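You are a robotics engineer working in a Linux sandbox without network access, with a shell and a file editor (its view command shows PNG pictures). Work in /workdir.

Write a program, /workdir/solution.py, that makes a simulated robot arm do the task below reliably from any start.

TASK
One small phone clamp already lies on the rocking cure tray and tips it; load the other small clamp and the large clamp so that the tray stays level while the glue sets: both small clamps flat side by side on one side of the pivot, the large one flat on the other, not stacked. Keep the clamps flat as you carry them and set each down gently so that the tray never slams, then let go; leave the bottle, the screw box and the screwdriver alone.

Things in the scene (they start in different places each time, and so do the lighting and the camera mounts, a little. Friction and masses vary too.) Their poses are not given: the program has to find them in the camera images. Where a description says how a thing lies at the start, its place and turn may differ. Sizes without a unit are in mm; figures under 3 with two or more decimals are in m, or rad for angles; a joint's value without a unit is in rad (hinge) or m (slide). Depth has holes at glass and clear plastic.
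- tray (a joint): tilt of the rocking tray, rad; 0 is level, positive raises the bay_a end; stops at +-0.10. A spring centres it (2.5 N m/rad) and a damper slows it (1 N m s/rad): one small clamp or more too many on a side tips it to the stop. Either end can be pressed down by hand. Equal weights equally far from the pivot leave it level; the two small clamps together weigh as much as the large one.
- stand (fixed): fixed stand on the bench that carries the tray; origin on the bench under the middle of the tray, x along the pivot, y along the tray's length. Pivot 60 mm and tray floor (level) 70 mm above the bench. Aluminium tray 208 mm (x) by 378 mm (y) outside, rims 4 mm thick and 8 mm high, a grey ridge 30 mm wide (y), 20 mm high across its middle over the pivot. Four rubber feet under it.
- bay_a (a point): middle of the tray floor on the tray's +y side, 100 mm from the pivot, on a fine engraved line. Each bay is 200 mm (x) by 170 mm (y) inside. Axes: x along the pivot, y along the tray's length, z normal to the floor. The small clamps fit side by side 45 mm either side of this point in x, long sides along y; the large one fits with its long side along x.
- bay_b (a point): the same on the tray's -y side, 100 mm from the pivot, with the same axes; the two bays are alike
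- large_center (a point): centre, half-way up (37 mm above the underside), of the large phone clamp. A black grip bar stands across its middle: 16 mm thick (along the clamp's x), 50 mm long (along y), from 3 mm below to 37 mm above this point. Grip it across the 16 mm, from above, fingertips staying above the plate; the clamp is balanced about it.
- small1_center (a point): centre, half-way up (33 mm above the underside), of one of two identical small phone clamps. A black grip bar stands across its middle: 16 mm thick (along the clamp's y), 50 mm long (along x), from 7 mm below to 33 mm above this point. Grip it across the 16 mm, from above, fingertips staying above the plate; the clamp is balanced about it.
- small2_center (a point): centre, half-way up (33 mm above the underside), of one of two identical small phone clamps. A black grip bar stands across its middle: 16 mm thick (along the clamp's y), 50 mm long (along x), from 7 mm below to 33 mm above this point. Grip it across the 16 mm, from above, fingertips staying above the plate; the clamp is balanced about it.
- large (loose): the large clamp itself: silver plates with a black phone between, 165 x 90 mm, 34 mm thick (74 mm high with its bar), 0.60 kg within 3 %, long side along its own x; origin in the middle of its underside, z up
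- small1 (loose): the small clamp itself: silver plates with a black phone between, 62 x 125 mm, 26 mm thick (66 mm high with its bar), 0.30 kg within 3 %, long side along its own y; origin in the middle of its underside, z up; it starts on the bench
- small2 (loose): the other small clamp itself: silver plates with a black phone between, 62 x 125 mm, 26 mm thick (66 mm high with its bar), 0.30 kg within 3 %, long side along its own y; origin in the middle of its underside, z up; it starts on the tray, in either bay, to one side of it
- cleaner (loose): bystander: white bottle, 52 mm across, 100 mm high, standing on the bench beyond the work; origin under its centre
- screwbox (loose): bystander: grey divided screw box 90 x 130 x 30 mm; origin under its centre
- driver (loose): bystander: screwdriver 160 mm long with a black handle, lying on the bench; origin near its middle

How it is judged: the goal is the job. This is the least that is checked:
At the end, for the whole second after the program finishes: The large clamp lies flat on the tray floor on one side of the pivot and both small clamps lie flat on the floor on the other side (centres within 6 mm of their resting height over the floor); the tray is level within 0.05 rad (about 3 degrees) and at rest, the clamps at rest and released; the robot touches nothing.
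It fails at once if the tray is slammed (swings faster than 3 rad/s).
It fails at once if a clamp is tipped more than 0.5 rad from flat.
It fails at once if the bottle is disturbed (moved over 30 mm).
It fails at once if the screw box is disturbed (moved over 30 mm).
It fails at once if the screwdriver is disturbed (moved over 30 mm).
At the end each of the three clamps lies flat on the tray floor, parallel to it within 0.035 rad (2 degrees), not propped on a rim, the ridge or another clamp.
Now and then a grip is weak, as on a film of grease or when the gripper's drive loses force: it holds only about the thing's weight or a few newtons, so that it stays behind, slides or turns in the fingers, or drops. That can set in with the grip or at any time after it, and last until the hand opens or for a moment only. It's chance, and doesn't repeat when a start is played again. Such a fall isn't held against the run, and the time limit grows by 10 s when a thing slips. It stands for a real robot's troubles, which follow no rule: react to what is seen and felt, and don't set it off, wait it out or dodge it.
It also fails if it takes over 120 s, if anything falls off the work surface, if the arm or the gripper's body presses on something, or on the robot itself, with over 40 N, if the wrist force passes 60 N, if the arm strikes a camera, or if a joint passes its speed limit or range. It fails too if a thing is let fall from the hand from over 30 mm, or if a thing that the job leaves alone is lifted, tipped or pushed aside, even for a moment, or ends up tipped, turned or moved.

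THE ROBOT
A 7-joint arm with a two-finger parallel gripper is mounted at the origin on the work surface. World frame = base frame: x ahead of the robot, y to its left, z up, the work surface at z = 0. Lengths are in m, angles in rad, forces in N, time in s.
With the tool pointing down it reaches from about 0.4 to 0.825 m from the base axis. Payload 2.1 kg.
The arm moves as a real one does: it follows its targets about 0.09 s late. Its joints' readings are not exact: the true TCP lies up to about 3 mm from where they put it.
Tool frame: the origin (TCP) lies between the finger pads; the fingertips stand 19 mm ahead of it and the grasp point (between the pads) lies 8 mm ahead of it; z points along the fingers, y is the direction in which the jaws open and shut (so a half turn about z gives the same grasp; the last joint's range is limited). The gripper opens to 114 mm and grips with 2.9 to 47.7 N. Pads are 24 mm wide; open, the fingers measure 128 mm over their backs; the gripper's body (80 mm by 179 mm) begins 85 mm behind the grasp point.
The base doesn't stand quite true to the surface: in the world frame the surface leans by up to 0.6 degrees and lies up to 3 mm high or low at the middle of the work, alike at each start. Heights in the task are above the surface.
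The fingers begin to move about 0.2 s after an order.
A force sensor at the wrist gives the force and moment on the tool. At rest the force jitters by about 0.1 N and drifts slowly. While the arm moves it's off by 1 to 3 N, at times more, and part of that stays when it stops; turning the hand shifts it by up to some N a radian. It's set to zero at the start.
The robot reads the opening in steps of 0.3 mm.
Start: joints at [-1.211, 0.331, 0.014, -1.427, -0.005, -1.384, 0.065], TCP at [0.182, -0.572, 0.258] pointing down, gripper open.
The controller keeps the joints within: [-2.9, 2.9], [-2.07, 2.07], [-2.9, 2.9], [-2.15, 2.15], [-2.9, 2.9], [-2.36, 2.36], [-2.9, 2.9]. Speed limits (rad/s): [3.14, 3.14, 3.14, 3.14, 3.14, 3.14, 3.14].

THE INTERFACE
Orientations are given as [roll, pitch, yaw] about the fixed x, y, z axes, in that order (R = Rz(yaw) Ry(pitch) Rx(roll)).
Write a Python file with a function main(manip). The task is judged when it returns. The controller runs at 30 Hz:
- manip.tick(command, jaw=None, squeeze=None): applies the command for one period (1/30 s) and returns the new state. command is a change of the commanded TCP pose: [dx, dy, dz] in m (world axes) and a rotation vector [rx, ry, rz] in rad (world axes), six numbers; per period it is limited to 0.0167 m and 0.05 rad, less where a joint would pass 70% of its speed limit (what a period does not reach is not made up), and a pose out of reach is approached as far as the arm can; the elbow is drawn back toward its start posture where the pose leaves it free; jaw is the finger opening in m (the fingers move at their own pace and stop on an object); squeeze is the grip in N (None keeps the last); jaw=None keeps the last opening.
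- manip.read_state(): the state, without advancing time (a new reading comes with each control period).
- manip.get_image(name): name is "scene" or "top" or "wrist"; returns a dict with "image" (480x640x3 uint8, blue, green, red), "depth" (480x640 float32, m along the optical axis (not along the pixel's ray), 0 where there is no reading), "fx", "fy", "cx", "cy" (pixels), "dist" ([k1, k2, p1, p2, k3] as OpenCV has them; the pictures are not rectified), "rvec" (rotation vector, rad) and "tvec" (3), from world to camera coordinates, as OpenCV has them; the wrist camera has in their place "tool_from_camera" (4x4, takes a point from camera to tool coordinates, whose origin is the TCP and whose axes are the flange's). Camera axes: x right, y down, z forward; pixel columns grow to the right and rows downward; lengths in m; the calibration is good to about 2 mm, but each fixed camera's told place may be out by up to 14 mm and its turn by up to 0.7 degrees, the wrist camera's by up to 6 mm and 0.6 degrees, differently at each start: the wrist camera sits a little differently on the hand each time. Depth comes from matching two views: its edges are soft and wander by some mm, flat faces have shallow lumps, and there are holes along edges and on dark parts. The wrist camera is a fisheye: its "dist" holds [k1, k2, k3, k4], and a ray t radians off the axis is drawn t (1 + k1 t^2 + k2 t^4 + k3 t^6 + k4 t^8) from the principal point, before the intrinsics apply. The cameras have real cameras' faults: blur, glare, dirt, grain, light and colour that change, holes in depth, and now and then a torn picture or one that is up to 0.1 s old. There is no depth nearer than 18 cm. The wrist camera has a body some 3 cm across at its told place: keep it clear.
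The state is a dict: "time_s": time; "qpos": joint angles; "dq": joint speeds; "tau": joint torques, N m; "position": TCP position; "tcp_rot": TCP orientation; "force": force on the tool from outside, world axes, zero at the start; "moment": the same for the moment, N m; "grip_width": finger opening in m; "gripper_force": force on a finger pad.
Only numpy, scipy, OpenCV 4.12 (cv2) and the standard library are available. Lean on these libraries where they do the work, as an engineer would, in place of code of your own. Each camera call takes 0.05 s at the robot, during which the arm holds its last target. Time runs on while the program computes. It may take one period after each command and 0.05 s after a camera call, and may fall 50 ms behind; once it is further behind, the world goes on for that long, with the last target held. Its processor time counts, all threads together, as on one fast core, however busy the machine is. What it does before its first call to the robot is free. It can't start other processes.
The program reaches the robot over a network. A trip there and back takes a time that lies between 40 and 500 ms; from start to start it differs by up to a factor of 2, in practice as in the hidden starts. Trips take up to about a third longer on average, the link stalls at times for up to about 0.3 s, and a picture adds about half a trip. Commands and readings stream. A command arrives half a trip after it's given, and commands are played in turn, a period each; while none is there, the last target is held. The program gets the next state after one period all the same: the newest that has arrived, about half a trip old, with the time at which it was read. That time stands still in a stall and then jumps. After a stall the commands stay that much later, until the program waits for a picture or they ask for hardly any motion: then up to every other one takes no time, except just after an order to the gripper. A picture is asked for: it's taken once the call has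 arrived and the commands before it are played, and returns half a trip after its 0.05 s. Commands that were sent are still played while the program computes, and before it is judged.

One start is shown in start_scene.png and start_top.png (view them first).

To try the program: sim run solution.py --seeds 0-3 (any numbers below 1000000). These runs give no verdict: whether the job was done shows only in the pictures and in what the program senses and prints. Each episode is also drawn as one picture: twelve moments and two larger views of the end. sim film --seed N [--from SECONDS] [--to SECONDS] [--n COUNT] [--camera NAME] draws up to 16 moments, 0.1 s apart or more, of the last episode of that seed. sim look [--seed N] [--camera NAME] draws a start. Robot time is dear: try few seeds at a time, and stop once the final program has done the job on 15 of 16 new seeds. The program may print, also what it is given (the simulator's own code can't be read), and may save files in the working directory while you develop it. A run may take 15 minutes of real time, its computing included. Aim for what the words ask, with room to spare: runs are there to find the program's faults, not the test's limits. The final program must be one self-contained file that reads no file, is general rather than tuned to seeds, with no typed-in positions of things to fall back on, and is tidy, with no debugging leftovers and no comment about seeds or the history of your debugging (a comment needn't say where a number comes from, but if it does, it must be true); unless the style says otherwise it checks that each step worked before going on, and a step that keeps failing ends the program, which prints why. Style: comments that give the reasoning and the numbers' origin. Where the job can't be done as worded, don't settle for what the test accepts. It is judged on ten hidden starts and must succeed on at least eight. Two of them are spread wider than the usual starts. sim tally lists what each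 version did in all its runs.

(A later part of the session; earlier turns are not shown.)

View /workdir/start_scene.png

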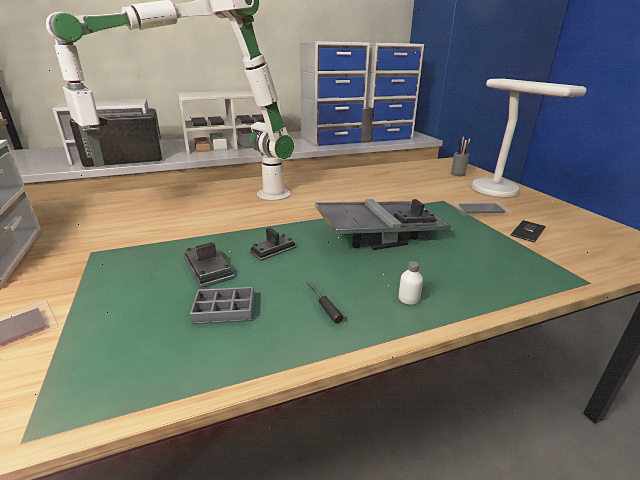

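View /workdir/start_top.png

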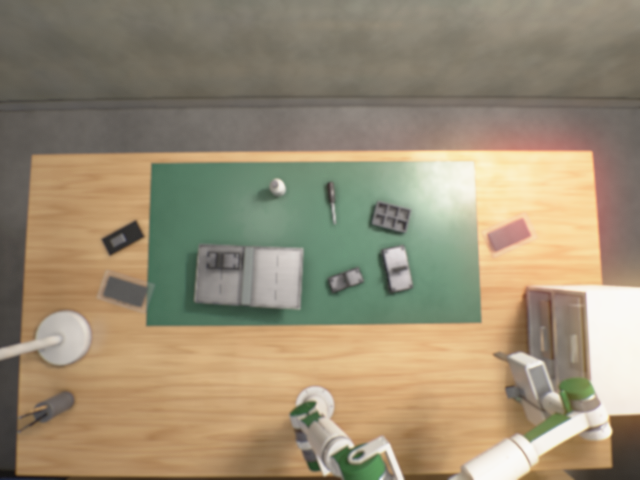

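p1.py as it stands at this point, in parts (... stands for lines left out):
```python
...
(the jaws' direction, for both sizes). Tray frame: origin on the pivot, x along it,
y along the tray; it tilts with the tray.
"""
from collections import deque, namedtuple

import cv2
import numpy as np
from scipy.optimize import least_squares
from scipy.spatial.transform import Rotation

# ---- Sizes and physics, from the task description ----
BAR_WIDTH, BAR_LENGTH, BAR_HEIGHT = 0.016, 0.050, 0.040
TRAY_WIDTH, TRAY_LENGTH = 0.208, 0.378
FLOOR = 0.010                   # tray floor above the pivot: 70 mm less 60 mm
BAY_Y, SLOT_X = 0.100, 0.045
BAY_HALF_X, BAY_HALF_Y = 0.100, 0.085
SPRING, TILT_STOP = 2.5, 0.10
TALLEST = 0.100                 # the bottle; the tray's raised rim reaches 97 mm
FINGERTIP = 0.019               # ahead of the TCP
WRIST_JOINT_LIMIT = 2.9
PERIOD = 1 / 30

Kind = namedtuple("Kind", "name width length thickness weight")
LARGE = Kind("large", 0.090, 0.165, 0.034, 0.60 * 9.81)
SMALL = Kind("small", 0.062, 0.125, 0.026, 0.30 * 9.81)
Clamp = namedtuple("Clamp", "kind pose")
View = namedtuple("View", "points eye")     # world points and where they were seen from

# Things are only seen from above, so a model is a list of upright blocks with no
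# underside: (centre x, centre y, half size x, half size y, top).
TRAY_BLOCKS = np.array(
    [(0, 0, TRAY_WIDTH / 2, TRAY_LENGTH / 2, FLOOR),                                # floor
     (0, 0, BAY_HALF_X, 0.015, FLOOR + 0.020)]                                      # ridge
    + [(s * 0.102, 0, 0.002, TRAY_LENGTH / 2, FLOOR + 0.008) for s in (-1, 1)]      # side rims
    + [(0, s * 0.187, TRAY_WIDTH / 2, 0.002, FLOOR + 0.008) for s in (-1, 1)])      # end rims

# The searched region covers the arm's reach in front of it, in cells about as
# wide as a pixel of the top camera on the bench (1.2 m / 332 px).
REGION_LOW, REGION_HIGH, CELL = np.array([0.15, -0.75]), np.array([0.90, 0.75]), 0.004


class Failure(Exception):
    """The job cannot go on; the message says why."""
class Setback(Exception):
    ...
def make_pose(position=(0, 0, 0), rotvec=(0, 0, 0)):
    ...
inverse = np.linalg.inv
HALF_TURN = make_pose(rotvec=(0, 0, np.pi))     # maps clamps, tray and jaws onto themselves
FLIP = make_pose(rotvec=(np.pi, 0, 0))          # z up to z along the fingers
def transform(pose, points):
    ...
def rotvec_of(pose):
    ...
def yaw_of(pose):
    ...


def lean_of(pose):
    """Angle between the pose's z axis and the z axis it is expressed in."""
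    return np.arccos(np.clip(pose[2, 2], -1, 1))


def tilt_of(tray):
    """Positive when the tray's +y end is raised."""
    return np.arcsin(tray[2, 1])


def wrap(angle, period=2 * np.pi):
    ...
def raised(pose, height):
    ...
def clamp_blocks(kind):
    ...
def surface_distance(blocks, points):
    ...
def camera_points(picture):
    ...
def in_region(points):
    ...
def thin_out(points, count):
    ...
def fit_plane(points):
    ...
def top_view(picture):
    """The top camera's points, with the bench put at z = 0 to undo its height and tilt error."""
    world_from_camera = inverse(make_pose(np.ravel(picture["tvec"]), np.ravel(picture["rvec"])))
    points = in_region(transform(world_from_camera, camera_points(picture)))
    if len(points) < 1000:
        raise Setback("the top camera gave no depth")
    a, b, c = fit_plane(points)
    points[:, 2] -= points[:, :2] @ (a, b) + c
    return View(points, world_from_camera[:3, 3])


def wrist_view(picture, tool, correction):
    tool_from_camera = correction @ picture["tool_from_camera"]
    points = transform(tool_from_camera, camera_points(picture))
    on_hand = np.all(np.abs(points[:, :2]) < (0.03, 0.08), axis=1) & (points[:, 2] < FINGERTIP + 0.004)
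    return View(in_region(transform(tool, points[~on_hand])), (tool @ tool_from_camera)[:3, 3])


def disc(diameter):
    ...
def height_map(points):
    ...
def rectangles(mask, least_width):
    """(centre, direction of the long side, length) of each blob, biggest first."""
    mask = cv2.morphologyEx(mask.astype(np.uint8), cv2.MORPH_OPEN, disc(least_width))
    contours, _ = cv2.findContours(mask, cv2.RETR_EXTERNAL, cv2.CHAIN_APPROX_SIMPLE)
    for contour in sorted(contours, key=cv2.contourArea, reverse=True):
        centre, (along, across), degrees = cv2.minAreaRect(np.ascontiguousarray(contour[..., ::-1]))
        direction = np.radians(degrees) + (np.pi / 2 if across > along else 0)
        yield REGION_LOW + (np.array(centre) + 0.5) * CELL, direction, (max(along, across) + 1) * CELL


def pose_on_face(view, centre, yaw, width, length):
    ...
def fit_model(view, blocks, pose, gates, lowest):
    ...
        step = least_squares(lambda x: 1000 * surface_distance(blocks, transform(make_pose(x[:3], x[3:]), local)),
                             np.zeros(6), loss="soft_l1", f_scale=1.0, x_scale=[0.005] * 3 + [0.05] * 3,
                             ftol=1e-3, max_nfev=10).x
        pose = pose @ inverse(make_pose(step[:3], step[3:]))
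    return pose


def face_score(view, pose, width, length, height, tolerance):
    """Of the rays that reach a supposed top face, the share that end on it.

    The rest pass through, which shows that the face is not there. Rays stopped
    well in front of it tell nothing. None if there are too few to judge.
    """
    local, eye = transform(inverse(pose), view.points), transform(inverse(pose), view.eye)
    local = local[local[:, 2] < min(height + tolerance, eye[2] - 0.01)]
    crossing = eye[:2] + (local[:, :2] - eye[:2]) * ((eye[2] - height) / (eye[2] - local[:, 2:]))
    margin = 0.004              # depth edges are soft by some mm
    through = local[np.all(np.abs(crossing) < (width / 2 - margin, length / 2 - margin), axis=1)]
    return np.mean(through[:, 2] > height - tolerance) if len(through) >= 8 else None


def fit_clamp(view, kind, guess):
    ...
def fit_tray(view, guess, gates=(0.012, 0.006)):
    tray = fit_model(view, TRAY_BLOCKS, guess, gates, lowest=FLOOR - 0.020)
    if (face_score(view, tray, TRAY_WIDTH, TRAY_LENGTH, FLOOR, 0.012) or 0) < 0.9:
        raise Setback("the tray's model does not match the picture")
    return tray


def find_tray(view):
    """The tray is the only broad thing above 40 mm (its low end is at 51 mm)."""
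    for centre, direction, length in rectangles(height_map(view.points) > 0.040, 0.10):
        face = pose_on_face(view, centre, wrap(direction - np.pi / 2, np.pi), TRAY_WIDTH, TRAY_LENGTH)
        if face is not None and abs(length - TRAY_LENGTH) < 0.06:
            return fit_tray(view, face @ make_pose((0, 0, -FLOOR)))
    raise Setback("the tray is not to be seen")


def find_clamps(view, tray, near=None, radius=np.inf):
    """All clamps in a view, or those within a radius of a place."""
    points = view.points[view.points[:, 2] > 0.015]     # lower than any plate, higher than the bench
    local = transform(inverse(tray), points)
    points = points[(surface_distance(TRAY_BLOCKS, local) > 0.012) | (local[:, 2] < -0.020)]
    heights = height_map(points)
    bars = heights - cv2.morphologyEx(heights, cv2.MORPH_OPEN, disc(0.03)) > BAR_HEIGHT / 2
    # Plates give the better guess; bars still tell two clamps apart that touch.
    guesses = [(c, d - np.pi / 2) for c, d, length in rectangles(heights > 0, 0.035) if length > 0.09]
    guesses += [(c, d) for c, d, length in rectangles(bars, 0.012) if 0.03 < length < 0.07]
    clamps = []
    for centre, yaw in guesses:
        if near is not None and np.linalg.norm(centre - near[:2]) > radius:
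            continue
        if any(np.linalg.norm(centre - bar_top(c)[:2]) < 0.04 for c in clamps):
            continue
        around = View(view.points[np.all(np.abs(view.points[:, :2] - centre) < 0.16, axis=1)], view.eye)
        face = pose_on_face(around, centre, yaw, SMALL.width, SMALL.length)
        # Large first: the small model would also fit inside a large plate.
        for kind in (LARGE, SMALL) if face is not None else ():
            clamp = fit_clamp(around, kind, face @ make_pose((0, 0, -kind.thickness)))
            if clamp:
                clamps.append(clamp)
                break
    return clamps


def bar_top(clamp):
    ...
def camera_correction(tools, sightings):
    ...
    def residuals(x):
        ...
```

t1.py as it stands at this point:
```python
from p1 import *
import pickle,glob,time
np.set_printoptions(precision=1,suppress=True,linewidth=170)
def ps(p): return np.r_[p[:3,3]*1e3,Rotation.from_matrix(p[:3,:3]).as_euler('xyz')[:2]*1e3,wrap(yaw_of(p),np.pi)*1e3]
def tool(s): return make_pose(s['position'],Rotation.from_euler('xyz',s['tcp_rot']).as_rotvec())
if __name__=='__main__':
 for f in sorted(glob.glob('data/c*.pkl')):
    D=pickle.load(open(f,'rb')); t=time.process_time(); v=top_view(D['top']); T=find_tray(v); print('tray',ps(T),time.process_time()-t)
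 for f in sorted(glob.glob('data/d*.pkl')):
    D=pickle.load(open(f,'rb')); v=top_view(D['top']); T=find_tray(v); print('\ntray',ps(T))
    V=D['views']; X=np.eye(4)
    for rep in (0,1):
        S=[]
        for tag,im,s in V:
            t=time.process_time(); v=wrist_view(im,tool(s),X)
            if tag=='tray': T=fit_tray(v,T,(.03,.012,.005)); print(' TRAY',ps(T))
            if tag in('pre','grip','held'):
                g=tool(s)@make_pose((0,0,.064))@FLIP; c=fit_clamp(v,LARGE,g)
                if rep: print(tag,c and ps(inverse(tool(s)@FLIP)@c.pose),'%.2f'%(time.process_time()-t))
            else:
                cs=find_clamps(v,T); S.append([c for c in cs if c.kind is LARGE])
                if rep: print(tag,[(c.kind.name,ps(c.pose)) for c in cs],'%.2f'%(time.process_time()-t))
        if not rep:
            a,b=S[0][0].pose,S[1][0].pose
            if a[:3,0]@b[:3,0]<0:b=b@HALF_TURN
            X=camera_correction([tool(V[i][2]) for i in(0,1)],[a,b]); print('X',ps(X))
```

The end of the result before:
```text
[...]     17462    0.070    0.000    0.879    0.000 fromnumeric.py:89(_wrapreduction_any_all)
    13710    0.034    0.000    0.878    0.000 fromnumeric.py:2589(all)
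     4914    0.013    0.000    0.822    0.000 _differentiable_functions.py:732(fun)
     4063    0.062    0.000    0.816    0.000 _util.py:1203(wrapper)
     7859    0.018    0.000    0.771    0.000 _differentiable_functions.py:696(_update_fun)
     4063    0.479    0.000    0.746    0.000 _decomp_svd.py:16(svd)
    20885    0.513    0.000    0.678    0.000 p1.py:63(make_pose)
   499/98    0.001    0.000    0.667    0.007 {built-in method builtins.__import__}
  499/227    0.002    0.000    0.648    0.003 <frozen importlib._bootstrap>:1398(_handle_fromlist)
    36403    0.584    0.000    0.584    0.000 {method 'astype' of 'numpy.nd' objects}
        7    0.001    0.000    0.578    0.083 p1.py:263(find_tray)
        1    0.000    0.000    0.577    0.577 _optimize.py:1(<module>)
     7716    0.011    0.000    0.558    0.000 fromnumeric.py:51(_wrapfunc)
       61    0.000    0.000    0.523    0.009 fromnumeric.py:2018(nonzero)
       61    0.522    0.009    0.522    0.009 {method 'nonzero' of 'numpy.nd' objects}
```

```bash
cd /workdir; python3 - <<'E'
s=open('p1.py').read()
def sub(a,b,new):
    global s
    i=s.index(a); j=s.index(b,i); s=s[:i]+new+s[j:]
def rep(a,b):
    global s
    assert a in s,a
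    s=s.replace(a,b)
rep('''View = namedtuple("View", "points eye")     # world points and where they were seen from''','''# World points, where they were seen from, and how many rays there are per steradian.
View = namedtuple("View", "points eye density")''')
rep('View(points, world_from_camera[:3, 3])','View(points, world_from_camera[:3, 3], picture["fx"] ** 2)')
rep('''    return View(in_region(transform(tool, points[~on_hand])), (tool @ tool_from_camera)[:3, 3])''','''    points = in_region(transform(tool, points[~on_hand]))
    return View(points, (tool @ tool_from_camera)[:3, 3], picture["fx"] ** 2 / 2)''')
rep('''View(view.points[np.all(np.abs(view.points[:, :2] - centre) < 0.16, axis=1)], view.eye)''','''view._replace(points=view.points[np.all(np.abs(view.points[:, :2] - centre) < 0.16, axis=1)])''')
sub('def face_score','def find_tray','''def ray_shares(view, pose, width, length, height, tolerance):
    """Shares of the rays aimed at a supposed top face that end on it and that pass through.

    Rays that pass show that the face is not there. The remainder are holes or are
    stopped in front of it, and tell nothing.
    """
    half = np.array([width, length]) / 2 - 0.004        # depth edges are soft by some mm
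    local, eye = transform(inverse(pose), view.points), transform(inverse(pose), view.eye)
    above, distance = eye[2] - height, np.linalg.norm(eye - (0, 0, height))
    if above < 0.4 * distance:                          # seen edge-on
        return 0.0, 0.0
    local = local[local[:, 2] < height + tolerance]
    crossing = eye[:2] + (local[:, :2] - eye[:2]) * (above / (eye[2] - local[:, 2:]))
    ends = local[np.all(np.abs(crossing) < half, axis=1), 2]
    aimed = view.density * 4 * half.prod() * above / distance ** 3
    return np.sum(ends > height - tolerance) / aimed, np.sum(ends <= height - tolerance) / aimed


def fit_clamp(view, kind, guess):
    """The clamp near a guessed pose, or None if what is there is not one of this kind."""
    pose = fit_model(view, clamp_blocks(kind), guess, (0.012, 0.005), lowest=0.008)
    on_plate, through_plate = ray_shares(view, pose, kind.width, kind.length, kind.thickness, 0.010)
    _, through_bar = ray_shares(view, pose, BAR_LENGTH, BAR_WIDTH, kind.thickness + BAR_HEIGHT, 0.028)
    # A small plate fills only 52 % of a large one, so many rays pass the wrong model.
    # The black bar may give no depth at all, but it must not be seen through.
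    matches = on_plate > 0.3 and through_plate < 0.15 * on_plate and through_bar < 0.5
    return Clamp(kind, pose) if matches and lean_of(pose) < 0.7 and pose[2, 3] > -0.015 else None


def fit_tray(view, guess, gates=(0.015, 0.005)):
    tray = fit_model(view, TRAY_BLOCKS, guess, gates, lowest=FLOOR - 0.020)
    on_floor, through_floor = ray_shares(view, tray, TRAY_WIDTH, TRAY_LENGTH, FLOOR, 0.012)
    if on_floor < 0.1 or through_floor > 0.1 * on_floor:
        raise Setback("the tray's model does not match the picture")
    return tray


''')
sub('def find_clamps','    heights = height_map(points)\n    bars','''def loose_points(view, tray):
    """Points on neither bench nor tray. No plate is lower than 26 mm."""
    points = view.points[view.points[:, 2] > 0.015]
    local = transform(inverse(tray), points)
    return points[(surface_distance(TRAY_BLOCKS, local) > 0.012) | (local[:, 2] < -0.020)]


def over_tray(tray, points, margin=0.0):
    local = transform(inverse(tray), points)
    return np.all(np.abs(local[..., :2]) < np.array([TRAY_WIDTH, TRAY_LENGTH]) / 2 + margin, axis=-1)


def likely_places(view, tray, kind):
    """Rough poses of the things on the bench, the one most like this clamp first.

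    The top camera is too coarse for a fit, but outline and height rank them: the screw
    box has no bar, and the bottle is round and tall.
    """
    points = loose_points(view, tray)
    points = points[~over_tray(tray, points, 0.008)]
    ranked = []
    for centre, direction, length, width in rectangles(height_map(points) > 0, 0.035):
        top = points[np.linalg.norm(points[:, :2] - centre, axis=1) < 0.035, 2].max(initial=0)
        unlike = abs(length - kind.length) + abs(width - kind.width) + abs(top - kind.thickness - BAR_HEIGHT)
        ranked.append((unlike, make_pose((*centre, 0), (0, 0, direction - np.pi / 2))))
    return [pose for _, pose in sorted(ranked, key=lambda entry: entry[0])]


def find_clamps(view, tray, near, radius):
    """The clamps in a wrist view that lie within a radius of a place."""
    heights = height_map(loose_points(view, tray))
''')
rep('    heights = height_map(points)\n    bars','    bars')
rep('c, d, length in','c, d, length, _ in')
rep('if near is not None and np','if np')
rep('for centre, direction, length in rectangles','for centre, direction, length, _ in rectangles')
rep('(centre, direction of the long side, length) of each blob','Centre, direction of the long side, length and width of each blob')
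rep('''        yield REGION_LOW + (np.array(centre) + 0.5) * CELL, direction, (max(along, across) + 1) * CELL''','''        width, length = (np.sort([along, across]) + 1) * CELL
        yield REGION_LOW + (np.array(centre) + 0.5) * CELL, direction, length, width''')
sub('def tilt_of','def wrap','')
rep('WRIST_JOINT_LIMIT = 2.9\n','LEAST_REACH, MOST_REACH = 0.40, 0.80\n')
rep('from scipy.optimize','from scipy.ndimage import uniform_filter1d\nfrom scipy.optimize')
rep('''# The searched region''','''# ---- Choices ----
GRIP_HEIGHT = 0.012             # fingertips over the plate: twice the camera's 6 mm error
OPENING = 0.060                 # 22 mm each side of the bar, yet well within a plate's outline
FULLY_OPEN = 0.114              # keeps the fingers out of the picture
SQUEEZE = 22.0                  # about 4 times the large clamp's weight on each pad
CLEARANCE = 0.030               # a clamp can slide 40 - 12 = 28 mm in the fingers and still hang
MOST_TWIST = 2.4                # of the last joint's 2.9, leaving some for the elbow's drift
LAG = 0.65                      # longest round trip (0.5 s) and the arm's 0.09 s, rounded up
CREEP = 0.002                   # m/s; 1.3 mm past contact over LAG, at a measured 7 N/mm
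LEVEL = 0.03                    # accepted tilt, against the task's 0.05
MOST_SETBACKS = 6

# The searched region''')
open('p1.py','w').write(s)
E
cat > p2.py <<'E'


# ------------------------------------------------------------------ motion

def to_polar(tool):
    """Tool pose as (radius, bearing, height, lean about x, lean about y, twist).

    Paths that are straight in these go round the base rather than too near it, and
    twist, the yaw less the bearing, follows the last joint, so they never wind it up.
    """
    upright = tool @ FLIP
    axis = np.cross((0, 0, 1), upright[:3, 2])
    lean = axis / np.sinc(lean_of(upright) / np.pi)
    x, y, z = tool[:3, 3]
    bearing = np.arctan2(y, x)
    twist = wrap(yaw_of(make_pose(rotvec=-lean) @ upright) - bearing)
    return np.array([np.hypot(x, y), bearing, z, lean[0], lean[1], twist])


def from_polar(polar):
    radius, bearing, z, lean_x, lean_y, twist = polar
    place = make_pose((radius * np.cos(bearing), radius * np.sin(bearing), z), (lean_x, lean_y, 0))
    return place @ make_pose(rotvec=(0, 0, bearing + twist)) @ FLIP


def within_reach(tool):
    polar = to_polar(tool)
    polar[0] = np.clip(polar[0], LEAST_REACH, MOST_REACH)
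    return from_polar(polar)


class Arm:
    """Streams smooth moves and keeps the latest readings."""

    def __init__(self, manip):
        self.manip = manip
        self.recent = deque([manip.read_state()], maxlen=5)
        self.goal = self.pose           # where the commands sent so far lead

    @property
    def state(self):
        return self.recent[-1]

    @property
    def pose(self):
        return make_pose(self.state["position"], Rotation.from_euler("xyz", self.state["tcp_rot"]).as_rotvec())

    @property
    def lift_force(self):
        """Upward force on the tool, with jitter and spikes filtered out."""
        return np.median([state["force"][2] for state in self.recent])

    def on_bar(self):
        return abs(self.state["grip_width"] - BAR_WIDTH) < 0.006

    def tick(self, command=(0,) * 6, **gripper):
        self.recent.append(self.manip.tick(list(command), **gripper))

    def wait(self, done, least, most):
        """Hold still until done(). Counts in the robot's time, which stops in a stall."""
        start = self.state["time_s"]
        while self.state["time_s"] - start < most:
            self.tick()
            if self.state["time_s"] - start >= least and done():
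                return True
        return False

    def settle(self):
        """Let the commands play out, then plan on from where the hand really is."""
        def still():
            first, last = self.recent[0], self.recent[-1]
            turn = Rotation.from_euler("xyz", last["tcp_rot"]) * Rotation.from_euler("xyz", first["tcp_rot"]).inv()
            return (last["time_s"] - first["time_s"] > 2 * PERIOD and turn.magnitude() < 0.002
                    and np.linalg.norm(last["position"] - first["position"]) < 0.0005)

        self.wait(still, LAG, 2.5)
        self.goal = self.pose

    def move(self, waypoints, speed=0.35, turn_rate=1.3, until=None):
        """Go through tool poses, corners rounded. True if until() cut the move short."""
        poses = [self.goal] + waypoints
        times = np.cumsum([0] + [max(np.linalg.norm(b[:3, 3] - a[:3, 3]) / speed, PERIOD,
                                     abs(to_polar(b)[5] - to_polar(a)[5]) / turn_rate,
                                     np.linalg.norm(rotvec_of(inverse(a) @ b)) / turn_rate)
                                 for a, b in zip(poses, poses[1:])])
        # Two running means of 7 periods ramp the speed over 0.4 s; slow moves need less.
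        window = 7 if speed > 0.04 else 3
        ticks = np.arange(-window, times[-1] / PERIOD + window) * PERIOD
        path = np.array([np.interp(ticks, times, column) for column in np.transpose([to_polar(p) for p in poses])])
        for _ in range(2):
            path = uniform_filter1d(path, window, axis=1, mode="nearest")
        for polar in path.T[1:]:
            if until and until():
                return True
            pose = from_polar(polar)
            self.tick(np.r_[pose[:3, 3] - self.goal[:3, 3], rotvec_of(pose @ inverse(self.goal))])
            self.goal = pose
        return False

    def nearer_turn(self, options):
        """Of equivalent tool poses, the one within the last joint's range that needs least twist."""
        now = to_polar(self.goal)[5]
        allowed = [tool for tool in options if abs(to_polar(tool)[5]) < MOST_TWIST]
        return min(allowed, key=lambda tool: abs(to_polar(tool)[5] - now))

    def open(self, width):
        self.tick(jaw=width)
        if not self.wait(lambda: self.state["grip_width"] > width - 0.02, 0, 3.0):
            raise Failure("the gripper does not open")

    def close(self):
        self.tick(jaw=0.0, squeeze=SQUEEZE)
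        self.wait(lambda: all(s["grip_width"] < BAR_WIDTH + 0.003 for s in self.recent), LAG, 2.5)

    def picture(self, camera):
        picture = self.manip.get_image(camera)
        self.tick()
        return picture


# ---------------------------------------------------------------- planning

def corners(kind, pose):
    return transform(pose, np.array([(x * kind.width / 2, y * kind.length / 2, 0) for x in (-1, 1) for y in (-1, 1)]))


def slot_pose(kind, x, y):
    """A place on the floor, in the tray's frame; the large clamp lies along the pivot."""
    return make_pose((x, y, FLOOR), (0, 0, np.pi / 2 if kind is LARGE else 0))


def resting_tilt(loads):
    """Tilt at which the spring balances clamps given in the tray's frame."""
    torque = -sum(load.kind.weight * load.pose[1, 3] for load in loads)
    return np.clip(torque / SPRING, -TILT_STOP, TILT_STOP)


def is_seated(load, small_side):
    """Whether a clamp, given in the tray's frame, lies as the job wants it."""
    kind, pose = load
    side = small_side if kind is SMALL else -small_side
    outline = corners(kind, pose)[:, :2]
    # Propped on a rim, a clamp would lean by 8 / 165 = 0.048 rad or more and overhang the bay.
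    flat = lean_of(pose) < 0.045 and abs(pose[2, 3] - FLOOR) < 0.004
    inside = np.all(np.abs(outline - (0, side * BAY_Y)) < (BAY_HALF_X + 0.002, BAY_HALF_Y + 0.002))
    square = abs(wrap(yaw_of(pose) - yaw_of(slot_pose(kind, 0, 0)), np.pi)) < 0.25
    leaves_room = kind is LARGE or np.all(outline[:, 0] * np.sign(pose[0, 3]) > -0.010)
    return flat and inside and square and leaves_room


def choose_slot(kind, seated, small_side):
    """Where a clamp goes, given those already seated, so that the levers end equal."""
    smalls = [load.pose for load in seated if load.kind is SMALL]
    small_levers = [abs(pose[1, 3]) for pose in smalls] or [BAY_Y]
    large_levers = [abs(load.pose[1, 3]) for load in seated if load.kind is LARGE]
    if kind is LARGE:
        return slot_pose(kind, 0, -small_side * np.mean(small_levers))
    lever = 2 * large_levers[0] - small_levers[0] if large_levers else small_levers[0]
    # A bay leaves a small clamp 22 mm at each end; half of that is kept for errors.
    y = small_side * np.clip(lever, BAY_Y - 0.011, BAY_Y + 0.011)
    if not smalls:
        return slot_pose(kind, SLOT_X, y)
    free_side = -np.sign(smalls[0][0, 3])
    neighbour = np.max(free_side * corners(SMALL, smalls[0])[:, 0])
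    return slot_pose(kind, free_side * (neighbour + BAY_HALF_X) / 2, y)


def choose_route(start, end, obstacles):
    """Tool poses from start to end that keep the load over bare bench or tray where they can.

    The load clears everything anyway. But one that slips should land flat, not on
    another clamp or a bystander. The choices are the direct way and arcs about the base.
    """
    gaps = cv2.distanceTransform((height_map(obstacles) == 0).astype(np.uint8), cv2.DIST_L2, 3) * CELL
    a, b = to_polar(start), to_polar(end)
    routes = [np.linspace(a, b, 4)]
    for radius in np.arange(LEAST_REACH + 0.02, 0.72, 0.03):
        routes.append(np.array([a + share * (b - a) for share in (0, 0.2, 0.8, 1)]))
        routes[-1][1:3, 0] = radius

    def cost(route):
        radius, bearing = np.vstack([np.linspace(p, q, 20) for p, q in zip(route, route[1:])]).T[:2]
        xy = np.c_[radius * np.cos(bearing), radius * np.sin(bearing)]
        cells = np.clip((xy[1:] - REGION_LOW) / CELL, 0, np.array(gaps.shape) - 1).astype(int)
        exposure = np.clip(1 - gaps[tuple(cells.T)] / (LARGE.length / 2), 0, 1)
        return np.linalg.norm(np.diff(xy, axis=0), axis=1) @ (1 + 4 * exposure)

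    return [from_polar(polar) for polar in min(routes, key=cost)]


# ----------------------------------------------------------------- the job

def retry(step, tries=3):
    """Repeat a look; the next picture has other faults."""
    for _ in range(tries - 1):
        try:
            return step()
        except Setback:
            pass
    return step()


class Job:
    def __init__(self, manip):
        self.arm = Arm(manip)
        self.home = self.arm.pose       # known to leave the top camera a clear view
        self.correction = np.eye(4)     # of the wrist camera's told place
        self.up = np.array([0, 0, 1.0])     # the bench's normal
        self.tray = None
        self.tray_view = None           # latest survey; None once it is out of date
        self.loads = []                 # clamps on the tray, in its frame
        self.small_side = None          # sign of y of the small clamps' bay
        self.places = {}                # per kind, where to look for it on the bench
        self.obstacles = None           # points on the things on the bench
        self.empty_force = 0.0          # the wrist's reading with nothing hanging on it

    # -- looking --

    def look(self):
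        picture = self.arm.picture("wrist")
        return wrist_view(picture, self.arm.pose, self.correction)

    def tilt(self):
        """Against the bench, which leans in the world frame; positive raises the +y end."""
        return np.arcsin(self.tray[:3, 1] @ self.up)

    def tray_at(self, tilt):
        return self.tray @ make_pose(rotvec=(tilt - self.tilt(), 0, 0))

    def overview(self):
        view = top_view(self.arm.picture("top"))
        tray = find_tray(view)
        if self.tray is None:
            self.tray = tray
        self.places = {kind: likely_places(view, tray, kind)[:2] for kind in (LARGE, SMALL)}
        points = loose_points(view, tray)
        self.obstacles = points[~over_tray(tray, points, 0.008)]

    def hover_for_view(self, target, back, height, **options):
        """Stand over a pose, set back so that the fingers do not hide it, at either half turn."""
        level = make_pose((*target[:2, 3], height), (0, 0, yaw_of(target)))
        return [within_reach(level @ turn @ make_pose((-back, 0, 0)) @ FLIP) for turn in (np.eye(4), HALF_TURN)]

    def travel(self, tool):
        """Move the empty hand, rising first, so that the fingertips pass over every bar."""
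        start = self.arm.goal
        waypoints = [tool]
        if np.linalg.norm(tool[:2, 3] - start[:2, 3]) > 0.06:
            safe = 0.21     # the highest bar (the tray's raised end, 89 + 74 mm), fingertips and a margin
            waypoints = [raised(p, max(0, safe - p[2, 3])) for p in (start, tool)] + [tool]
        self.arm.move(waypoints)
        self.arm.settle()

    def sight(self, kind, near, radius):
        """The clamp of this kind nearest a place, leaving aside those that are seated."""
        def attempt():
            clamps = [c for c in find_clamps(self.look(), self.tray, near, radius) if c.kind is kind]
            others = [(self.tray @ load.pose)[:3, 3] for load in self.loads]
            clamps = [c for c in clamps if all(np.linalg.norm(c.pose[:3, 3] - other) > 0.03 for other in others)]
            if not clamps:
                raise Setback(f"no {kind.name} clamp is seen near {np.round(near[:2], 2)}")
            return min(clamps, key=lambda c: np.linalg.norm(c.pose[:2, 3] - near[:2]))
        return retry(attempt, 2)

    def locate(self, kind, places):
        """Find a clamp and end with the hand over it."""
        for place in places:
            try:
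                for _ in range(2):      # a clamp seen off to one side gets a second, closer look
                    # From 0.17 m up the bar is 0.26 m from the camera: close, yet within depth range.
                    self.travel(self.arm.nearer_turn(self.hover_for_view(place, 0.02, place[2, 3] + 0.17)))
                    clamp = self.sight(kind, place[:3, 3], 0.25)
                    offset, place = np.linalg.norm(clamp.pose[:2, 3] - place[:2, 3]), clamp.pose
                    if offset < 0.05:
                        break
                return clamp
            except Setback as setback:
                print(setback)
        raise Setback(f"the {kind.name} clamp is not found")

    def calibrate(self):
        """Correct the wrist camera by seeing the large clamp from opposite sides."""
        first = self.locate(LARGE, self.places[LARGE])
        first_tool = self.arm.pose
        polar = to_polar(first_tool)
        polar[5] = np.clip(polar[5] - np.copysign(np.pi, polar[5]), -MOST_TWIST, MOST_TWIST)
        self.travel(from_polar(polar))
        second = self.sight(LARGE, first.pose[:3, 3], 0.05).pose
        if second[:3, 0] @ first.pose[:3, 0] < 0:
            second = second @ HALF_TURN
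        correction = camera_correction([first_tool, self.arm.pose], [first.pose, second])
        if np.linalg.norm(correction[:3, 3]) > 0.014:       # camera 6 mm, TCP 3 mm, fits some mm
            raise Setback("the two views of the large clamp disagree")
        self.correction = correction
        self.places[LARGE].insert(0, second)

    def survey(self):
        """Measure the tray, its tilt and what lies on it."""
        # The camera sits 72 mm to one side of the TCP; this puts it over the tray's middle.
        tool = self.arm.nearer_turn(self.hover_for_view(self.tray, 0.072, 0.23))
        self.arm.tick(jaw=FULLY_OPEN)
        self.travel(tool)

        def attempt():
            view = self.look()
            # The first guess is the top camera's, out by up to 14 mm + 0.7 degrees x 1.2 m.
            self.tray = fit_tray(view, self.tray, (0.03, 0.012, 0.005))
            a, b, _ = fit_plane(view.points[np.abs(view.points[:, 2]) < 0.02])
            self.up = np.array([-a, -b, 1]) / np.linalg.norm([a, b, 1])
            self.loads = [Clamp(c.kind, inverse(self.tray) @ c.pose)
                          for c in find_clamps(view, self.tray, self.tray[:3, 3], 0.28)
                          if over_tray(self.tray, c.pose[:3, 3], 0.03) and c.pose[2, 3] > 0.03]
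            # The tray is a balance: its tilt shows whether a clamp was overlooked.
            if abs(self.tilt() - resting_tilt(self.loads)) > 0.05:
                raise Setback("the clamps seen on the tray do not explain its tilt")
            self.tray_view = view

        retry(attempt)
        if self.small_side is None:
            self.small_side = -np.sign(self.tilt())
        print(f"{self.arm.state['time_s']:.1f} s: tray tilt {self.tilt():+.3f} rad;",
              ", ".join(f"{c.kind.name} at {np.round(1000 * c.pose[:2, 3])} mm" for c in self.loads))

    def in_hand(self, view, kind, expected):
        """The held clamp's pose in the tool frame; it may have slid down the bar."""
        for slid in (0, 0.012, 0.024):
            clamp = fit_clamp(view, kind, self.arm.pose @ make_pose((0, 0, slid)) @ expected)
            if clamp:
                return inverse(self.arm.pose) @ clamp.pose
        raise Setback(f"the {kind.name} clamp is not seen in the hand")

    # -- deciding --

    def slot_is_free(self, kind, slot, mover):
        """Whether the survey shows bare floor there, apart from the clamp that is to move."""
        points = transform(inverse(self.tray), self.tray_view.points)
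        inside = np.all(np.abs(transform(inverse(slot), points)[:, :2]) < (kind.width / 2, kind.length / 2), axis=1)
        points = points[inside & (points[:, 2] > FLOOR + 0.015)]
        if mover is not None:
            points = points[surface_distance(clamp_blocks(kind), transform(inverse(mover.pose), points)) > 0.01]
        return len(points) < 60         # about 2 square cm; fewer are stray readings

    def next_move(self):
        """(kind, the load to be moved or None for one off the bench, slot); None when done."""
        seated = [load for load in self.loads if is_seated(load, self.small_side)]
        strays = [load for load in self.loads if not is_seated(load, self.small_side)]
        # Strays first, topmost first, as they may be in the way.
        moves = [(load.kind, load, choose_slot(load.kind, seated, self.small_side))
                 for load in sorted(strays, key=lambda load: -load.pose[2, 3])]
        missing = [(kind, None, choose_slot(kind, seated, self.small_side)) for kind, count in ((LARGE, 1), (SMALL, 2))
                   if sum(load.kind is kind for load in self.loads) < count]
        # Then the bay further from the bench clamps, so that less is carried over a full bay.
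        source = self.obstacles.mean(axis=0)
        moves += sorted(missing, key=lambda move: -np.linalg.norm((self.tray @ move[2])[:3, 3] - source))
        if not moves:
            if abs(self.tilt()) < LEVEL:
                return None
            # All seated but not level: shift the large clamp to take over the spring's torque.
            large = next(load for load in seated if load.kind is LARGE)
            return LARGE, large, slot_pose(LARGE, 0, large.pose[1, 3] + self.tilt() * SPRING / LARGE.weight)
        for kind, load, slot in moves:
            if self.slot_is_free(kind, slot, load):
                return kind, load, slot
        raise Setback("every place that is needed on the tray is blocked")

    # -- handling --

    def borne(self, kind):
        """Share of the held clamp's weight that rests on something other than the hand."""
        return 1 + (self.arm.lift_force - self.empty_force) / kind.weight

    def creep_and_release(self, kind):
        """Sink until the support has the weight, and only then open."""
        arm = self.arm
        def landed():
            return self.borne(kind) > 0.85 or not arm.on_bar()
        if not arm.move([raised(arm.goal, -0.015)], CREEP, until=landed):
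            arm.settle()
            if not landed():
                raise Failure(f"nothing takes the {kind.name} clamp's weight, so it is not let go")
        self.withdraw()

    def withdraw(self):
        """Open and back off along the fingers until they are clear of the bar."""
        self.arm.open(OPENING)
        self.arm.goal = self.arm.pose
        self.arm.move([self.arm.goal @ make_pose((0, 0, -0.05))], 0.15)

    def pick(self, clamp):
        """Grip a clamp and prove the grip by a short lift. Returns its pose in the tool frame."""
        arm, kind = self.arm, clamp.kind
        grip = make_pose((0, 0, kind.thickness + GRIP_HEIGHT + FINGERTIP)) @ FLIP
        tool = arm.nearer_turn([clamp.pose @ grip, clamp.pose @ HALF_TURN @ grip])
        arm.tick(jaw=OPENING)
        # Square up with the fingertips 22 mm over the bar, then slide down it.
        arm.move([tool @ make_pose((0, 0, -0.05))], 0.2)
        arm.move([tool], 0.08)
        arm.settle()
        self.empty_force = arm.lift_force
        arm.close()
        if not arm.on_bar():
            self.withdraw()
            raise Setback(f"the jaws closed to {1000 * arm.state['grip_width']:.0f} mm, not on the bar")

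        # A relieved tray follows the clamp up by as much as 0.2 rad x 0.19 m.
        lift = 0.04 if over_tray(self.tray, clamp.pose[:3, 3]) else 0.012
        gripped = arm.goal
        arm.move([raised(gripped, lift)], 0.05)
        arm.settle()
        if not arm.on_bar():
            self.withdraw()
            raise Setback(f"the {kind.name} clamp stayed behind")
        held = retry(lambda: self.in_hand(self.look(), kind, inverse(grip)))
        slid = held[2, 3] - inverse(grip)[2, 3]
        if slid > 0.006 or self.borne(kind) > 0.6 or arm.state["gripper_force"] < SQUEEZE / 2:
            back = max(0, lift - slid - 0.003)
            arm.move([raised(arm.goal, -back)], 0.01, until=lambda: self.borne(kind) > 0.85)
            self.creep_and_release(kind)
            raise Setback(f"the grip on the {kind.name} clamp is weak (it slid {1000 * slid:.0f} mm)")
        return held

    def carry(self, kind, held, slot):
        """Bring the clamp, flat, to hang over its slot."""
        arm = self.arm
        here = arm.goal @ held
        target = self.tray_at(resting_tilt(self.loads)) @ slot
        others = [Clamp(load.kind, self.tray_at(resting_tilt(self.loads)) @ load.pose) for load in self.loads]

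        def tool_for(pose, height):
            return make_pose((*pose[:2, 3], height), (0, 0, yaw_of(pose))) @ inverse(held)

        # Flat over the sloping floor, one end of the clamp is 6 mm nearer to it.
        hover = arm.nearer_turn([tool_for(target @ turn, target[2, 3] + CLEARANCE + 0.006)
                                 for turn in (np.eye(4), HALF_TURN)])
        self.obstacles = self.obstacles[np.linalg.norm(self.obstacles[:, :2] - here[:2, 3], axis=1)
                                        > kind.length / 2 + 0.03]
        obstacles = np.vstack([self.obstacles] + [self.tray_marks()] + [bar_top(c) for c in others])
        height = max([TALLEST, here[2, 3]] + [bar_top(c)[2] for c in others]) + CLEARANCE
        start = tool_for(here, height)
        route = choose_route(start, raised(hover, start[2, 3] - hover[2, 3]), obstacles)
        self.tray_view = None
        arm.move(route + [hover], 0.22, 0.9, until=lambda: not arm.on_bar())
        arm.settle()
        self.check_held(kind)

    def tray_marks(self):
        """Points along the tray's long rims, which a falling clamp had better not straddle."""
        y = np.linspace(-TRAY_LENGTH / 2, TRAY_LENGTH / 2, 50)
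        return transform(self.tray, np.vstack([np.c_[np.full(50, x), y, np.zeros(50)]
                                               for x in (-TRAY_WIDTH / 2, TRAY_WIDTH / 2)]))

    def check_held(self, kind):
        if not self.arm.on_bar():
            self.places[kind].insert(0, make_pose((*self.arm.pose[:2, 3], 0.04), (0, 0, yaw_of(self.arm.pose))))
            self.arm.move([raised(self.arm.goal, 0.05)], 0.15)
            raise Setback(f"the {kind.name} clamp slipped out of the hand")

    def set_down(self, kind, held, slot):
        """Meet the floor squarely, ride the tray to where it will rest, and let go."""
        arm = self.arm
        # Clamp and floor are measured in one picture, so the errors of camera and arm cancel.
        # Stopping 2.5 mm short keeps any misfit on the safe side: too low, the clamp would
        # press on the tray with its inner edge, where the lever is short and the force high.
        short = make_pose((0, 0, 0.0025))

        def measure():
            view = self.look()
            self.check_held(kind)
            return self.in_hand(view, kind, held), fit_tray(view, self.tray_at(resting_tilt(self.loads)))

        for _ in range(3):
            held, self.tray = measure()
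            if (inverse(self.tray) @ arm.pose @ held)[2, 3] > FLOOR + 0.015:
                self.empty_force = arm.lift_force + kind.weight     # it hangs free: cancel the drift
            meeting = arm.nearer_turn([self.tray @ short @ slot @ turn @ inverse(held) for turn in (np.eye(4), HALF_TURN)])
            above = raised(meeting, max(0, 0.7 * (arm.goal[2, 3] - meeting[2, 3])))
            if not arm.move([above, meeting], 0.018, 0.2, until=lambda: self.borne(kind) > 0.7):
                break
            # Touching early means that it slid since the picture: back off and measure again.
            arm.move([raised(arm.goal, 0.015)], 0.04)
            arm.settle()

        in_tray = inverse(self.tray) @ arm.goal
        now, then = self.tilt(), resting_tilt(self.loads + [Clamp(kind, slot)])
        # At 10 mm/s the damper adds only 1 N. On the low side the tray stays on its stop.
        ride = [self.tray_at(tilt) @ in_tray for tilt in np.linspace(now, then, 5)[1:]]
        arm.move(ride, 0.010, 0.1, until=lambda: self.borne(kind) > 1 + 2.0 / kind.weight)
        self.creep_and_release(kind)
        self.tray = self.tray_at(then)

    def load_one(self, kind, load, slot):
        if load is None:
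            if not self.places[kind]:
                self.travel(self.home)
                retry(self.overview)
            places, self.places[kind] = self.places[kind], []
        else:
            places = [self.tray @ load.pose]
            self.loads = [other for other in self.loads if other is not load]
            self.tray_view = None
        clamp = self.locate(kind, places)
        if load is None:
            self.places[kind] = [clamp.pose]
        held = self.pick(clamp)
        self.carry(kind, held, slot)
        self.set_down(kind, held, slot)

    def run(self):
        retry(self.overview)
        retry(self.calibrate, 2)
        setbacks = 0
        # Two moves do the job; the rest are for setbacks and for putting a clamp right.
        for _ in range(MOST_SETBACKS + 3):
            try:
                if self.tray_view is None:
                    self.survey()
                move = self.next_move()
                if move is None:
                    return
                self.load_one(*move)
            except Setback as setback:
                print(f"{self.arm.state['time_s']:.1f} s: {setback}")
                if self.arm.on_bar():
                    raise Failure(f"{setback}, and it cannot be put down blind")
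        raise Failure("too many tries went wrong")


def main(manip):
    try:
        Job(manip).run()
    except (Failure, Setback) as reason:
        print("Stopped:", reason)
    else:
        print("Done: the three clamps are seated and the tray is level.")
E
cat p1.py p2.py > solution.py
sed -i 's/from p1 import/from solution import/; s/find_clamps(v,T)/find_clamps(v,T,s["position"],.3)/' t1.py
sed -i "s/print('tray',ps(T),time/print('tray',ps(T),[[ps(p)[[0,1,5]] for p in likely_places(v,T,k)[:2]] for k in (LARGE,SMALL)],time/" t1.py
OMP_NUM_THREADS=1 python3 t1.py | sed 's/array//g'
```

```text
tray [520.1 163.   60.3 -98.2  -5.3 182.9] [[([  544. ,  -272. , -1570.8]), ([ 450.9, -478.1,  110.7])], [([ 450.9, -478.1,  110.7]), ([  544. ,  -272. , -1570.8])]] 0.3258509679999999
tray [ 611.3   69.1   59.3 -100.8    7.2   51.5] [[([  555.5,  -373.8, -1234.1]), ([ 377.7, -275.6, -165.1])], [([ 377.7, -275.6, -165.1]), ([  555.5,  -373.8, -1234.1])]] 0.19397852299999996
tray [ 455.3  173.6   59.5  -97.7    9.3 -191.4] [[([ 423.9, -444.5, 1325.8]), ([ 530., -106.,    0.])], [([ 530., -106.,    0.]), ([ 423.9, -444.5, 1325.8])]] 0.18448429799999988
tray [ 527.2  182.5   59.4  100.1    2.2 -154.9] [[([  570. ,  -410. , -1570.8]), ([ 509.6, -126.3,  348.8])], [([ 509.6, -126.3,  348.8]), ([  570. ,  -410. , -1570.8])]] 0.1737326149999998

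tray [520.1 163.   60.3 -98.2  -5.3 182.9]
 TRAY [524.1 147.   62.5 -89.8  12.2 184.8]
 TRAY [532.  145.9  62.5 -91.3   5.9 185.7]
X [ 4.5  5.1  0.  -2.8  4.  -0. ]
large [('large', ([  555.9,  -288.5,    -0.8,   -10.1,     7.9, -1534.4]))] 0.17
large [('large', ([  555.6,  -289. ,    -0.8,    -8.5,     8.4, -1542. ]))] 0.29
large [('large', ([  556.2,  -289.1,    -1. ,    -9. ,     9.7, -1553.9]))] 0.20
small [('large', ([  557.6,  -286.4,     0.2,     5.3,   -13.7, -1540.7])), ('small', ([ 458.1, -491.2,   -1.3,   11.1,    9.9,  147.4]))] 0.15
 TRAY [530.2 142.6  62.5 -92.8   7.4 180.7]
tray [('small', ([554.1, 261.4,  61.4, -84. ,   7.7, 225.1]))] 0.22
 TRAY [527.3 139.9  62.5 -95.4   9.1 186. ]
tray [] 0.19
pre [ 12.   11.9 -64.2  -8.1   7.2  18.8] 0.05
grip [ 11.7   0.4 -65.7 -11.3   8.9  18.3] 0.06
held [ 11.1   2.6 -65.9  -7.7  13.4  26.3] 0.07

tray [ 527.2  182.5   59.4  100.1    2.2 -154.9]
 TRAY [ 509.8  179.7   60.3   99.    11.4 -166.4]
 TRAY [ 514.1  184.1   60.4  101.8   13.7 -162.6]
X [ 7.1  0.1  0.   3.  -0.   0. ]
large [('large', ([  559.7,  -411.7,    -4.3,    -8.2,    10.7, -1518.6]))] 0.08
large [('large', ([  558.9,  -411.8,    -4.4,     8.5,   -11.5, -1514.6])), ('small', ([ 497.6, -126.7,   -0.3,   24.2,    8.5,  317.1]))] 0.16
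large [('large', ([  559.6,  -412.8,    -4.5,    -8.2,     9.6, -1524.5]))] 0.08
small [('large', ([  561.4,  -413.8,    -4.5,     9.8,    -7.7, -1526.8])), ('small', ([ 498.1, -130.8,   -1.5,    9.3,   13.4,  307.7])), ('small', ([551.6,  80.2,  60.2, 117.3,   7.8, -78.3]))] 0.18
 TRAY [ 516.3  179.1   60.2  101.5   11.4 -170.1]
tray [('small', ([550.8,  77. ,  59.7,  96.9,   3.9, -78.2]))] 0.14
 TRAY [ 513.2  177.    60.3  101.8   10.6 -164.8]
tray [('small', ([552.8,  74. ,  59.6, 100.4,   2.9, -93.7]))] 0.13
pre [  0.2  -4.5 -68.5 -11.5  10.6  48.2] 0.06
grip [  0.6  -0.9 -69.6 -12.4  10.4  10.7] 0.09
held [  0.3   1.4 -69.7  -6.9   8.8   6.7] 0.07

tray [ 611.3   69.1   59.3 -100.8    7.2   51.5]
 TRAY [605.6  78.1  62.  -87.6  13.8  37.3]
 TRAY [607.4  76.5  61.9 -91.6   4.8  34.6]
X [ 2.   1.2  0.  -5.6  3.4 -0. ]
large [('large', ([  556.1,  -363. ,    -0.9,    -6. ,    14.2, -1257.2]))] 0.15
large [('large', ([  555.4,  -363.5,    -1. ,    -5.5,    14.3, -1255.1])), ('small', ([ 373.1, -261. ,    2. ,    7.3,   22.4, -105.6]))] 0.12
large [('large', ([  556.5,  -364.5,    -0.9,    -5.1,    12.5, -1249.6]))] 0.05
small [('large', ([  560.2,  -365.7,    -1.1,    -4.3,     6.8, -1265.2])), ('small', ([ 376. , -263.3,    1.5,    8. ,   13.6,  -92.1]))] 0.08
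 TRAY [607.8  75.9  61.9 -93.3  10.6  37. ]
tray [] 0.07
 TRAY [605.5  73.9  61.9 -94.5  10.7  36.5]
tray [] 0.09
pre [-11.4   5.7 -64.8  -7.2  12.8 -45.5] 0.04
grip [-12.   -0.3 -65.4  -7.7  14.4  -3.7] 0.05
held [-12.6  -0.6 -65.5  -5.7  15.1  -8.5] 0.06
```

```bash
cd /workdir; cat p1.py p2.py > solution.py; rm p1.py p2.py; cat > ed.py <<'E'
s=open('solution.py').read()
def sub(a,b,new):
    global s
    i=s.index(a); j=s.index(b,i); s=s[:i]+new+s[j:]
def rep(a,b):
    global s
    assert a in s,a
    s=s.replace(a,b)
def save(): open('solution.py','w').write(s)
E
python3 - <<'E'
exec(open('ed.py').read())
sub('''            # The tray is a balance''','        if self.small_side is None','''            self.tray_view = view

        # The tray is a balance: a tilt that the clamps seen do not explain calls for
        # another look. If it stays so, something leans on the tray and will be moved.
        for _ in range(3):
            retry(attempt)
            if abs(self.tilt() - resting_tilt(self.loads)) < 0.04:
                break
''')
rep('From 0.17 m up the bar is 0.26 m','From 0.18 m up the bar is 0.27 m'); rep('+ 0.17)','+ 0.18)')
save()
E
cat > hooks.py <<'E'

# ---- development hooks
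import pickle, time
np.set_printoptions(precision=1,suppress=True,linewidth=170)
def ps(p): return np.r_[p[:3,3]*1e3,Rotation.from_matrix(p[:3,:3]).as_euler('xyz')[:2]*1e3,wrap(yaw_of(p),np.pi)*1e3]
LOG={'log':[],'views':[],'ev':[]}
def _hook(name,after=None):
    f=getattr(Job,name)
    def g(self,*a,**k):
        t=self.arm.state['time_s']; T=self.tray; LOG['ev'].append((len(LOG['log']),name)); r=f(self,*a,**k)
        if after: print('  [%.1f-%.1f] %s'%(t,self.arm.state['time_s'],name),after(self,r,T,a))
        return r
    setattr(Job,name,g)
_hook('calibrate',lambda s,r,T,a:ps(s.correction))
_hook('survey',lambda s,r,T,a:(ps(s.tray),[ps(c.pose) for c in s.loads]))
_hook('locate',lambda s,r,T,a:ps(r.pose))
_hook('in_hand',lambda s,r,T,a:(ps(FLIP@r),'borne %.2f'%s.borne(a[1])))
_hook('pick');_hook('carry');_hook('set_down')
_hook('creep_and_release',lambda s,r,T,a:ps(s.tray))
_hook('withdraw')
_main=main
class Spy:
    def __init__(s,m): s.m=m
    def read_state(s): return s.m.read_state()
    def tick(s,c,**k):
        r=s.m.tick(c,**k); LOG['log'].append((c,k,r)); return r
    def get_image(s,n):
        r=s.m.get_image(n); LOG['views'].append((n,r,s.m.read_state())); return r
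def main(m):
    try: _main(Spy(m))
    finally:
        n='data/r%d.pkl'%(time.time()*1000%1e9); print(n); pickle.dump(LOG,open(n,'wb'))
E
cat > go.sh <<'E'
cat solution.py hooks.py > dev.py; sim run dev.py --seeds $1 | sed 's/array//g'
E
sh go.sh 0-2
```

```text
seed 0: ran (65.19 s, 0.82 s of it while the program computed)
  peaks (forces smoothed over 0.04 s; joint_speed as a share of its limit): {'wrist_N': 7.16, 'joint_speed': 0.43}
  printed:
      [0.4-3.3] locate [ 426.6 -442.3   -2.5    0.5  -10.8 1335.9]
      [0.4-8.0] calibrate [ 5.1 -0.9  0.  -9.   0.7  0. ]
    12.3 s: tray tilt -0.100 rad; small at [-48. 105.] mm
      [8.0-12.3] survey (([ 446.8,  168.3,   61.7,  -96.6,   13.3, -184.9]), [([-48. , 104.6,   9.7,   3.4,   0.6, -26.6])])
      [12.3-15.5] locate [ 515.1 -108.5   -0.2   10.5   12.5  118.5]
      [21.1-21.1] in_hand (([ -0.1,   1.9, -57.4,  -0.5,   1.8,   2.9]), 'borne -0.07')
      [26.5-26.5] in_hand (([ -0.2,   2.9, -57.5,  -0.2,   2.6,   5.3]), 'borne -0.05')
      [28.8-33.4] creep_and_release [ 446.5  167.    62.2  -97.4   13.  -187.7]
    36.2 s: tray tilt -0.100 rad; small at [-49. 105.] mm, small at [ 49. 104.] mm
      [33.4-36.2] survey (([ 447. ,  168.2,   61.6,  -97.6,   11.9, -186.1]), [([-48.8, 104.8,   9.7,   5.8,   2.7, -21.2]), ([ 48.7, 103.7,  10. ,   7.4,   0.8,  -5.2])])
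      [36.2-40.3] locate [ 423.9 -447.4   -2.2    9.9   -7.4 1314.9]
      [46.3-46.3] in_hand (([ -0.6,   1.1, -65.1,   0.4,   2.4,   7.4]), 'borne -0.02')
      [51.9-51.9] in_hand (([ -0.5,   3. , -65. ,   0.5,   0.8,   0.3]), 'borne -0.02')
      [55.5-59.4] creep_and_release [ 443.9  167.6   62.4  -93.2   11.  -185. ]
    63.2 s: tray tilt +0.008 rad; large at [  -3. -110.] mm, small at [-48. 105.] mm, small at [ 49. 104.] mm
      [59.4-63.2] survey (([ 446.9,  168.3,   62. ,   10.7,   11.7, -187.2]), [([   -2.5,  -109.9,     9.9,     0.8,     0.7, -1561.1]), ([-48.5, 105. ,   9.7,   7.4,   4.6, -15.6]), ([ 48.9, 104. ,   9.9,   4.7,  -0.5,   5.6])])
    Done: the three clamps are seated and the tray is level.
    data/r216763785.pkl
seed 1: ran (67.38 s, 1.12 s of it while the program computed)
  peaks (forces smoothed over 0.04 s; joint_speed as a share of its limit): {'wrist_N': 7.15, 'joint_speed': 0.48}
  printed:
      [0.4-4.1] locate [  562.5  -284.4    -0.4    -5.7    10.4 -1541.2]
      [0.4-9.0] calibrate [ 2.9  4.7 -0.  -2.6  3.6 -0. ]
    12.6 s: tray tilt -0.099 rad; small at [ 50. 112.] mm
      [9.0-12.6] survey (([529.5, 144.2,  63. , -91.5,   7. , 185.7]), [([ 50.4, 111.6,   9.6,   4. ,  -5.8,  56.1])])
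      [12.6-16.9] locate [ 456.8 -491.1   -1.4   12.     6.8  161.3]
      [22.6-22.6] in_hand (([   3.5,   -1.2,  -62.2,   67.2, -270.7,   -3. ]), 'borne 0.03')
      [29.0-29.0] in_hand (([ -0.6,   3.9, -57.6,   0.8,  -1.7,   6.8]), 'borne -0.54')
      [32.2-36.2] creep_and_release [529.8 143.5  62.2 -91.3   8.  186.9]
    39.0 s: tray tilt -0.100 rad; small at [-40. 108.] mm, small at [ 51. 112.] mm
      [36.2-39.0] survey (([528.5, 143.6,  62.6, -92.7,   8.3, 188.9]), [([-40.2, 108. ,   9.9,   9.7,  -2. , -16.2]), ([ 50.6, 112. ,   9.7,   7.9,  -5.6,  39.5])])
      [39.0-42.5] locate [  556.6  -287.3    -0.3    -7.6     7.  -1538.9]
      [48.7-48.7] in_hand (([ -2.3,   2.2, -67.2,  -2.4,   3. ,   0.6]), 'borne -0.01')
      [53.0-53.0] in_hand (([ -2.5,   2. , -67.1,  -2.6,   2.4,   2.7]), 'borne -0.02')
      [56.8-61.3] creep_and_release [528.3 142.   62.6 -92.6   8.4 185.3]
    65.7 s: tray tilt +0.011 rad; large at [   0. -116.] mm, small at [ 50. 112.] mm, small at [-41. 108.] mm
      [61.3-65.7] survey (([528.4, 143.3,  62.6,  18.5,   8.1, 183. ]), [([   0.2, -115.9,    9.5,   -0.1,   -3.7, 1567.8]), ([ 50. , 111.8,   9.5,   2.3,  -0.9,  45.1]), ([-40.6, 108.1,   9.8,   5.8,   2.6, -13.9])])
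    Done: the three clamps are seated and the tray is level.
    data/r216767122.pkl
seed 2: ran (69.62 s, 0.58 s of it while the program computed)
  peaks (forces smoothed over 0.04 s; joint_speed as a share of its limit): {'wrist_N': 8.14, 'joint_speed': 0.46}
  printed:
      [0.5-4.0] locate [  559.1  -405.2    -4.3   -12.1    10.8 -1533.1]
      [0.5-8.9] calibrate [ 6.9  0.5  0.   2.8 -1.1  0. ]
    13.5 s: tray tilt +0.100 rad; small at [ 56. -93.] mm
      [8.9-13.5] survey (([ 517. ,  178.4,   60.3,  101.9,   11.1, -164.7]), [([ 55.6, -93.5,   9.6,  -1.3,  -1.1,  75.6])])
      [13.5-17.6] locate [  559.9  -411.8    -4.1    -8.4     9.2 -1524.3]
      [23.8-23.8] in_hand (([ -3.4,  -1.8, -67.7,  -5.6,   5.4,  -7.5]), 'borne 0.05')
      [30.6-30.6] in_hand (([ -3.4,   0.1, -67.6,  -4.6,   3. ,  -6.7]), 'borne 0.03')
      [35.7-39.6] creep_and_release [ 514.3  176.6   60.   102.    12.1 -177.8]
    43.0 s: tray tilt -0.100 rad; large at [ 2. 93.] mm, small at [ 55. -94.] mm
      [39.6-43.0] survey (([ 517. ,  178.5,   59.7,  -98.2,   11.6, -164.2]), [([   1.9,   93.3,    9.6,    0.5,    0.7, 1569.3]), ([ 55.1, -94.1,   9.7,  -2.2,  -1.6,  87. ])])
      [43.0-47.3] locate [ 497.4 -130.8   -1.4   12.1    8.8  322.5]
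      [53.2-53.2] in_hand (([  0. ,   0.6, -58. ,  -0.5,  -1.3,   1.7]), 'borne -0.03')
      [57.6-57.6] in_hand (([  0.3,   1.5, -58. ,  -2.3,  -2.2,  -2.6]), 'borne -0.04')
      [61.1-65.6] creep_and_release [ 518.7  179.    60.8  -96.     9.6 -166.2]
    67.9 s: tray tilt +0.001 rad; large at [ 2. 94.] mm, small at [-38. -94.] mm, small at [ 56. -94.] mm
      [65.6-67.9] survey (([ 516.5,  178.5,   59.8,    2.5,   12.6, -167.7]), [([   1.5,   94. ,    9.6,   -0.8,   -1.8, 1565.7]), ([-38.3, -94.3,   9.7,  -2.6,  -3.5,  17.6]), ([ 56.2, -93.8,   9.6,  -2.9,  -4.3, 100.7])])
    Done: the three clamps are seated and the tray is level.
    data/r216770036.pkl
seed 0 drawn, picture: /workdir/pics/film_10_0.png
seed 1 drawn, picture: /workdir/pics/film_10_1.png
seed 2 drawn, picture: /workdir/pics/film_10_2.png
3 run
```

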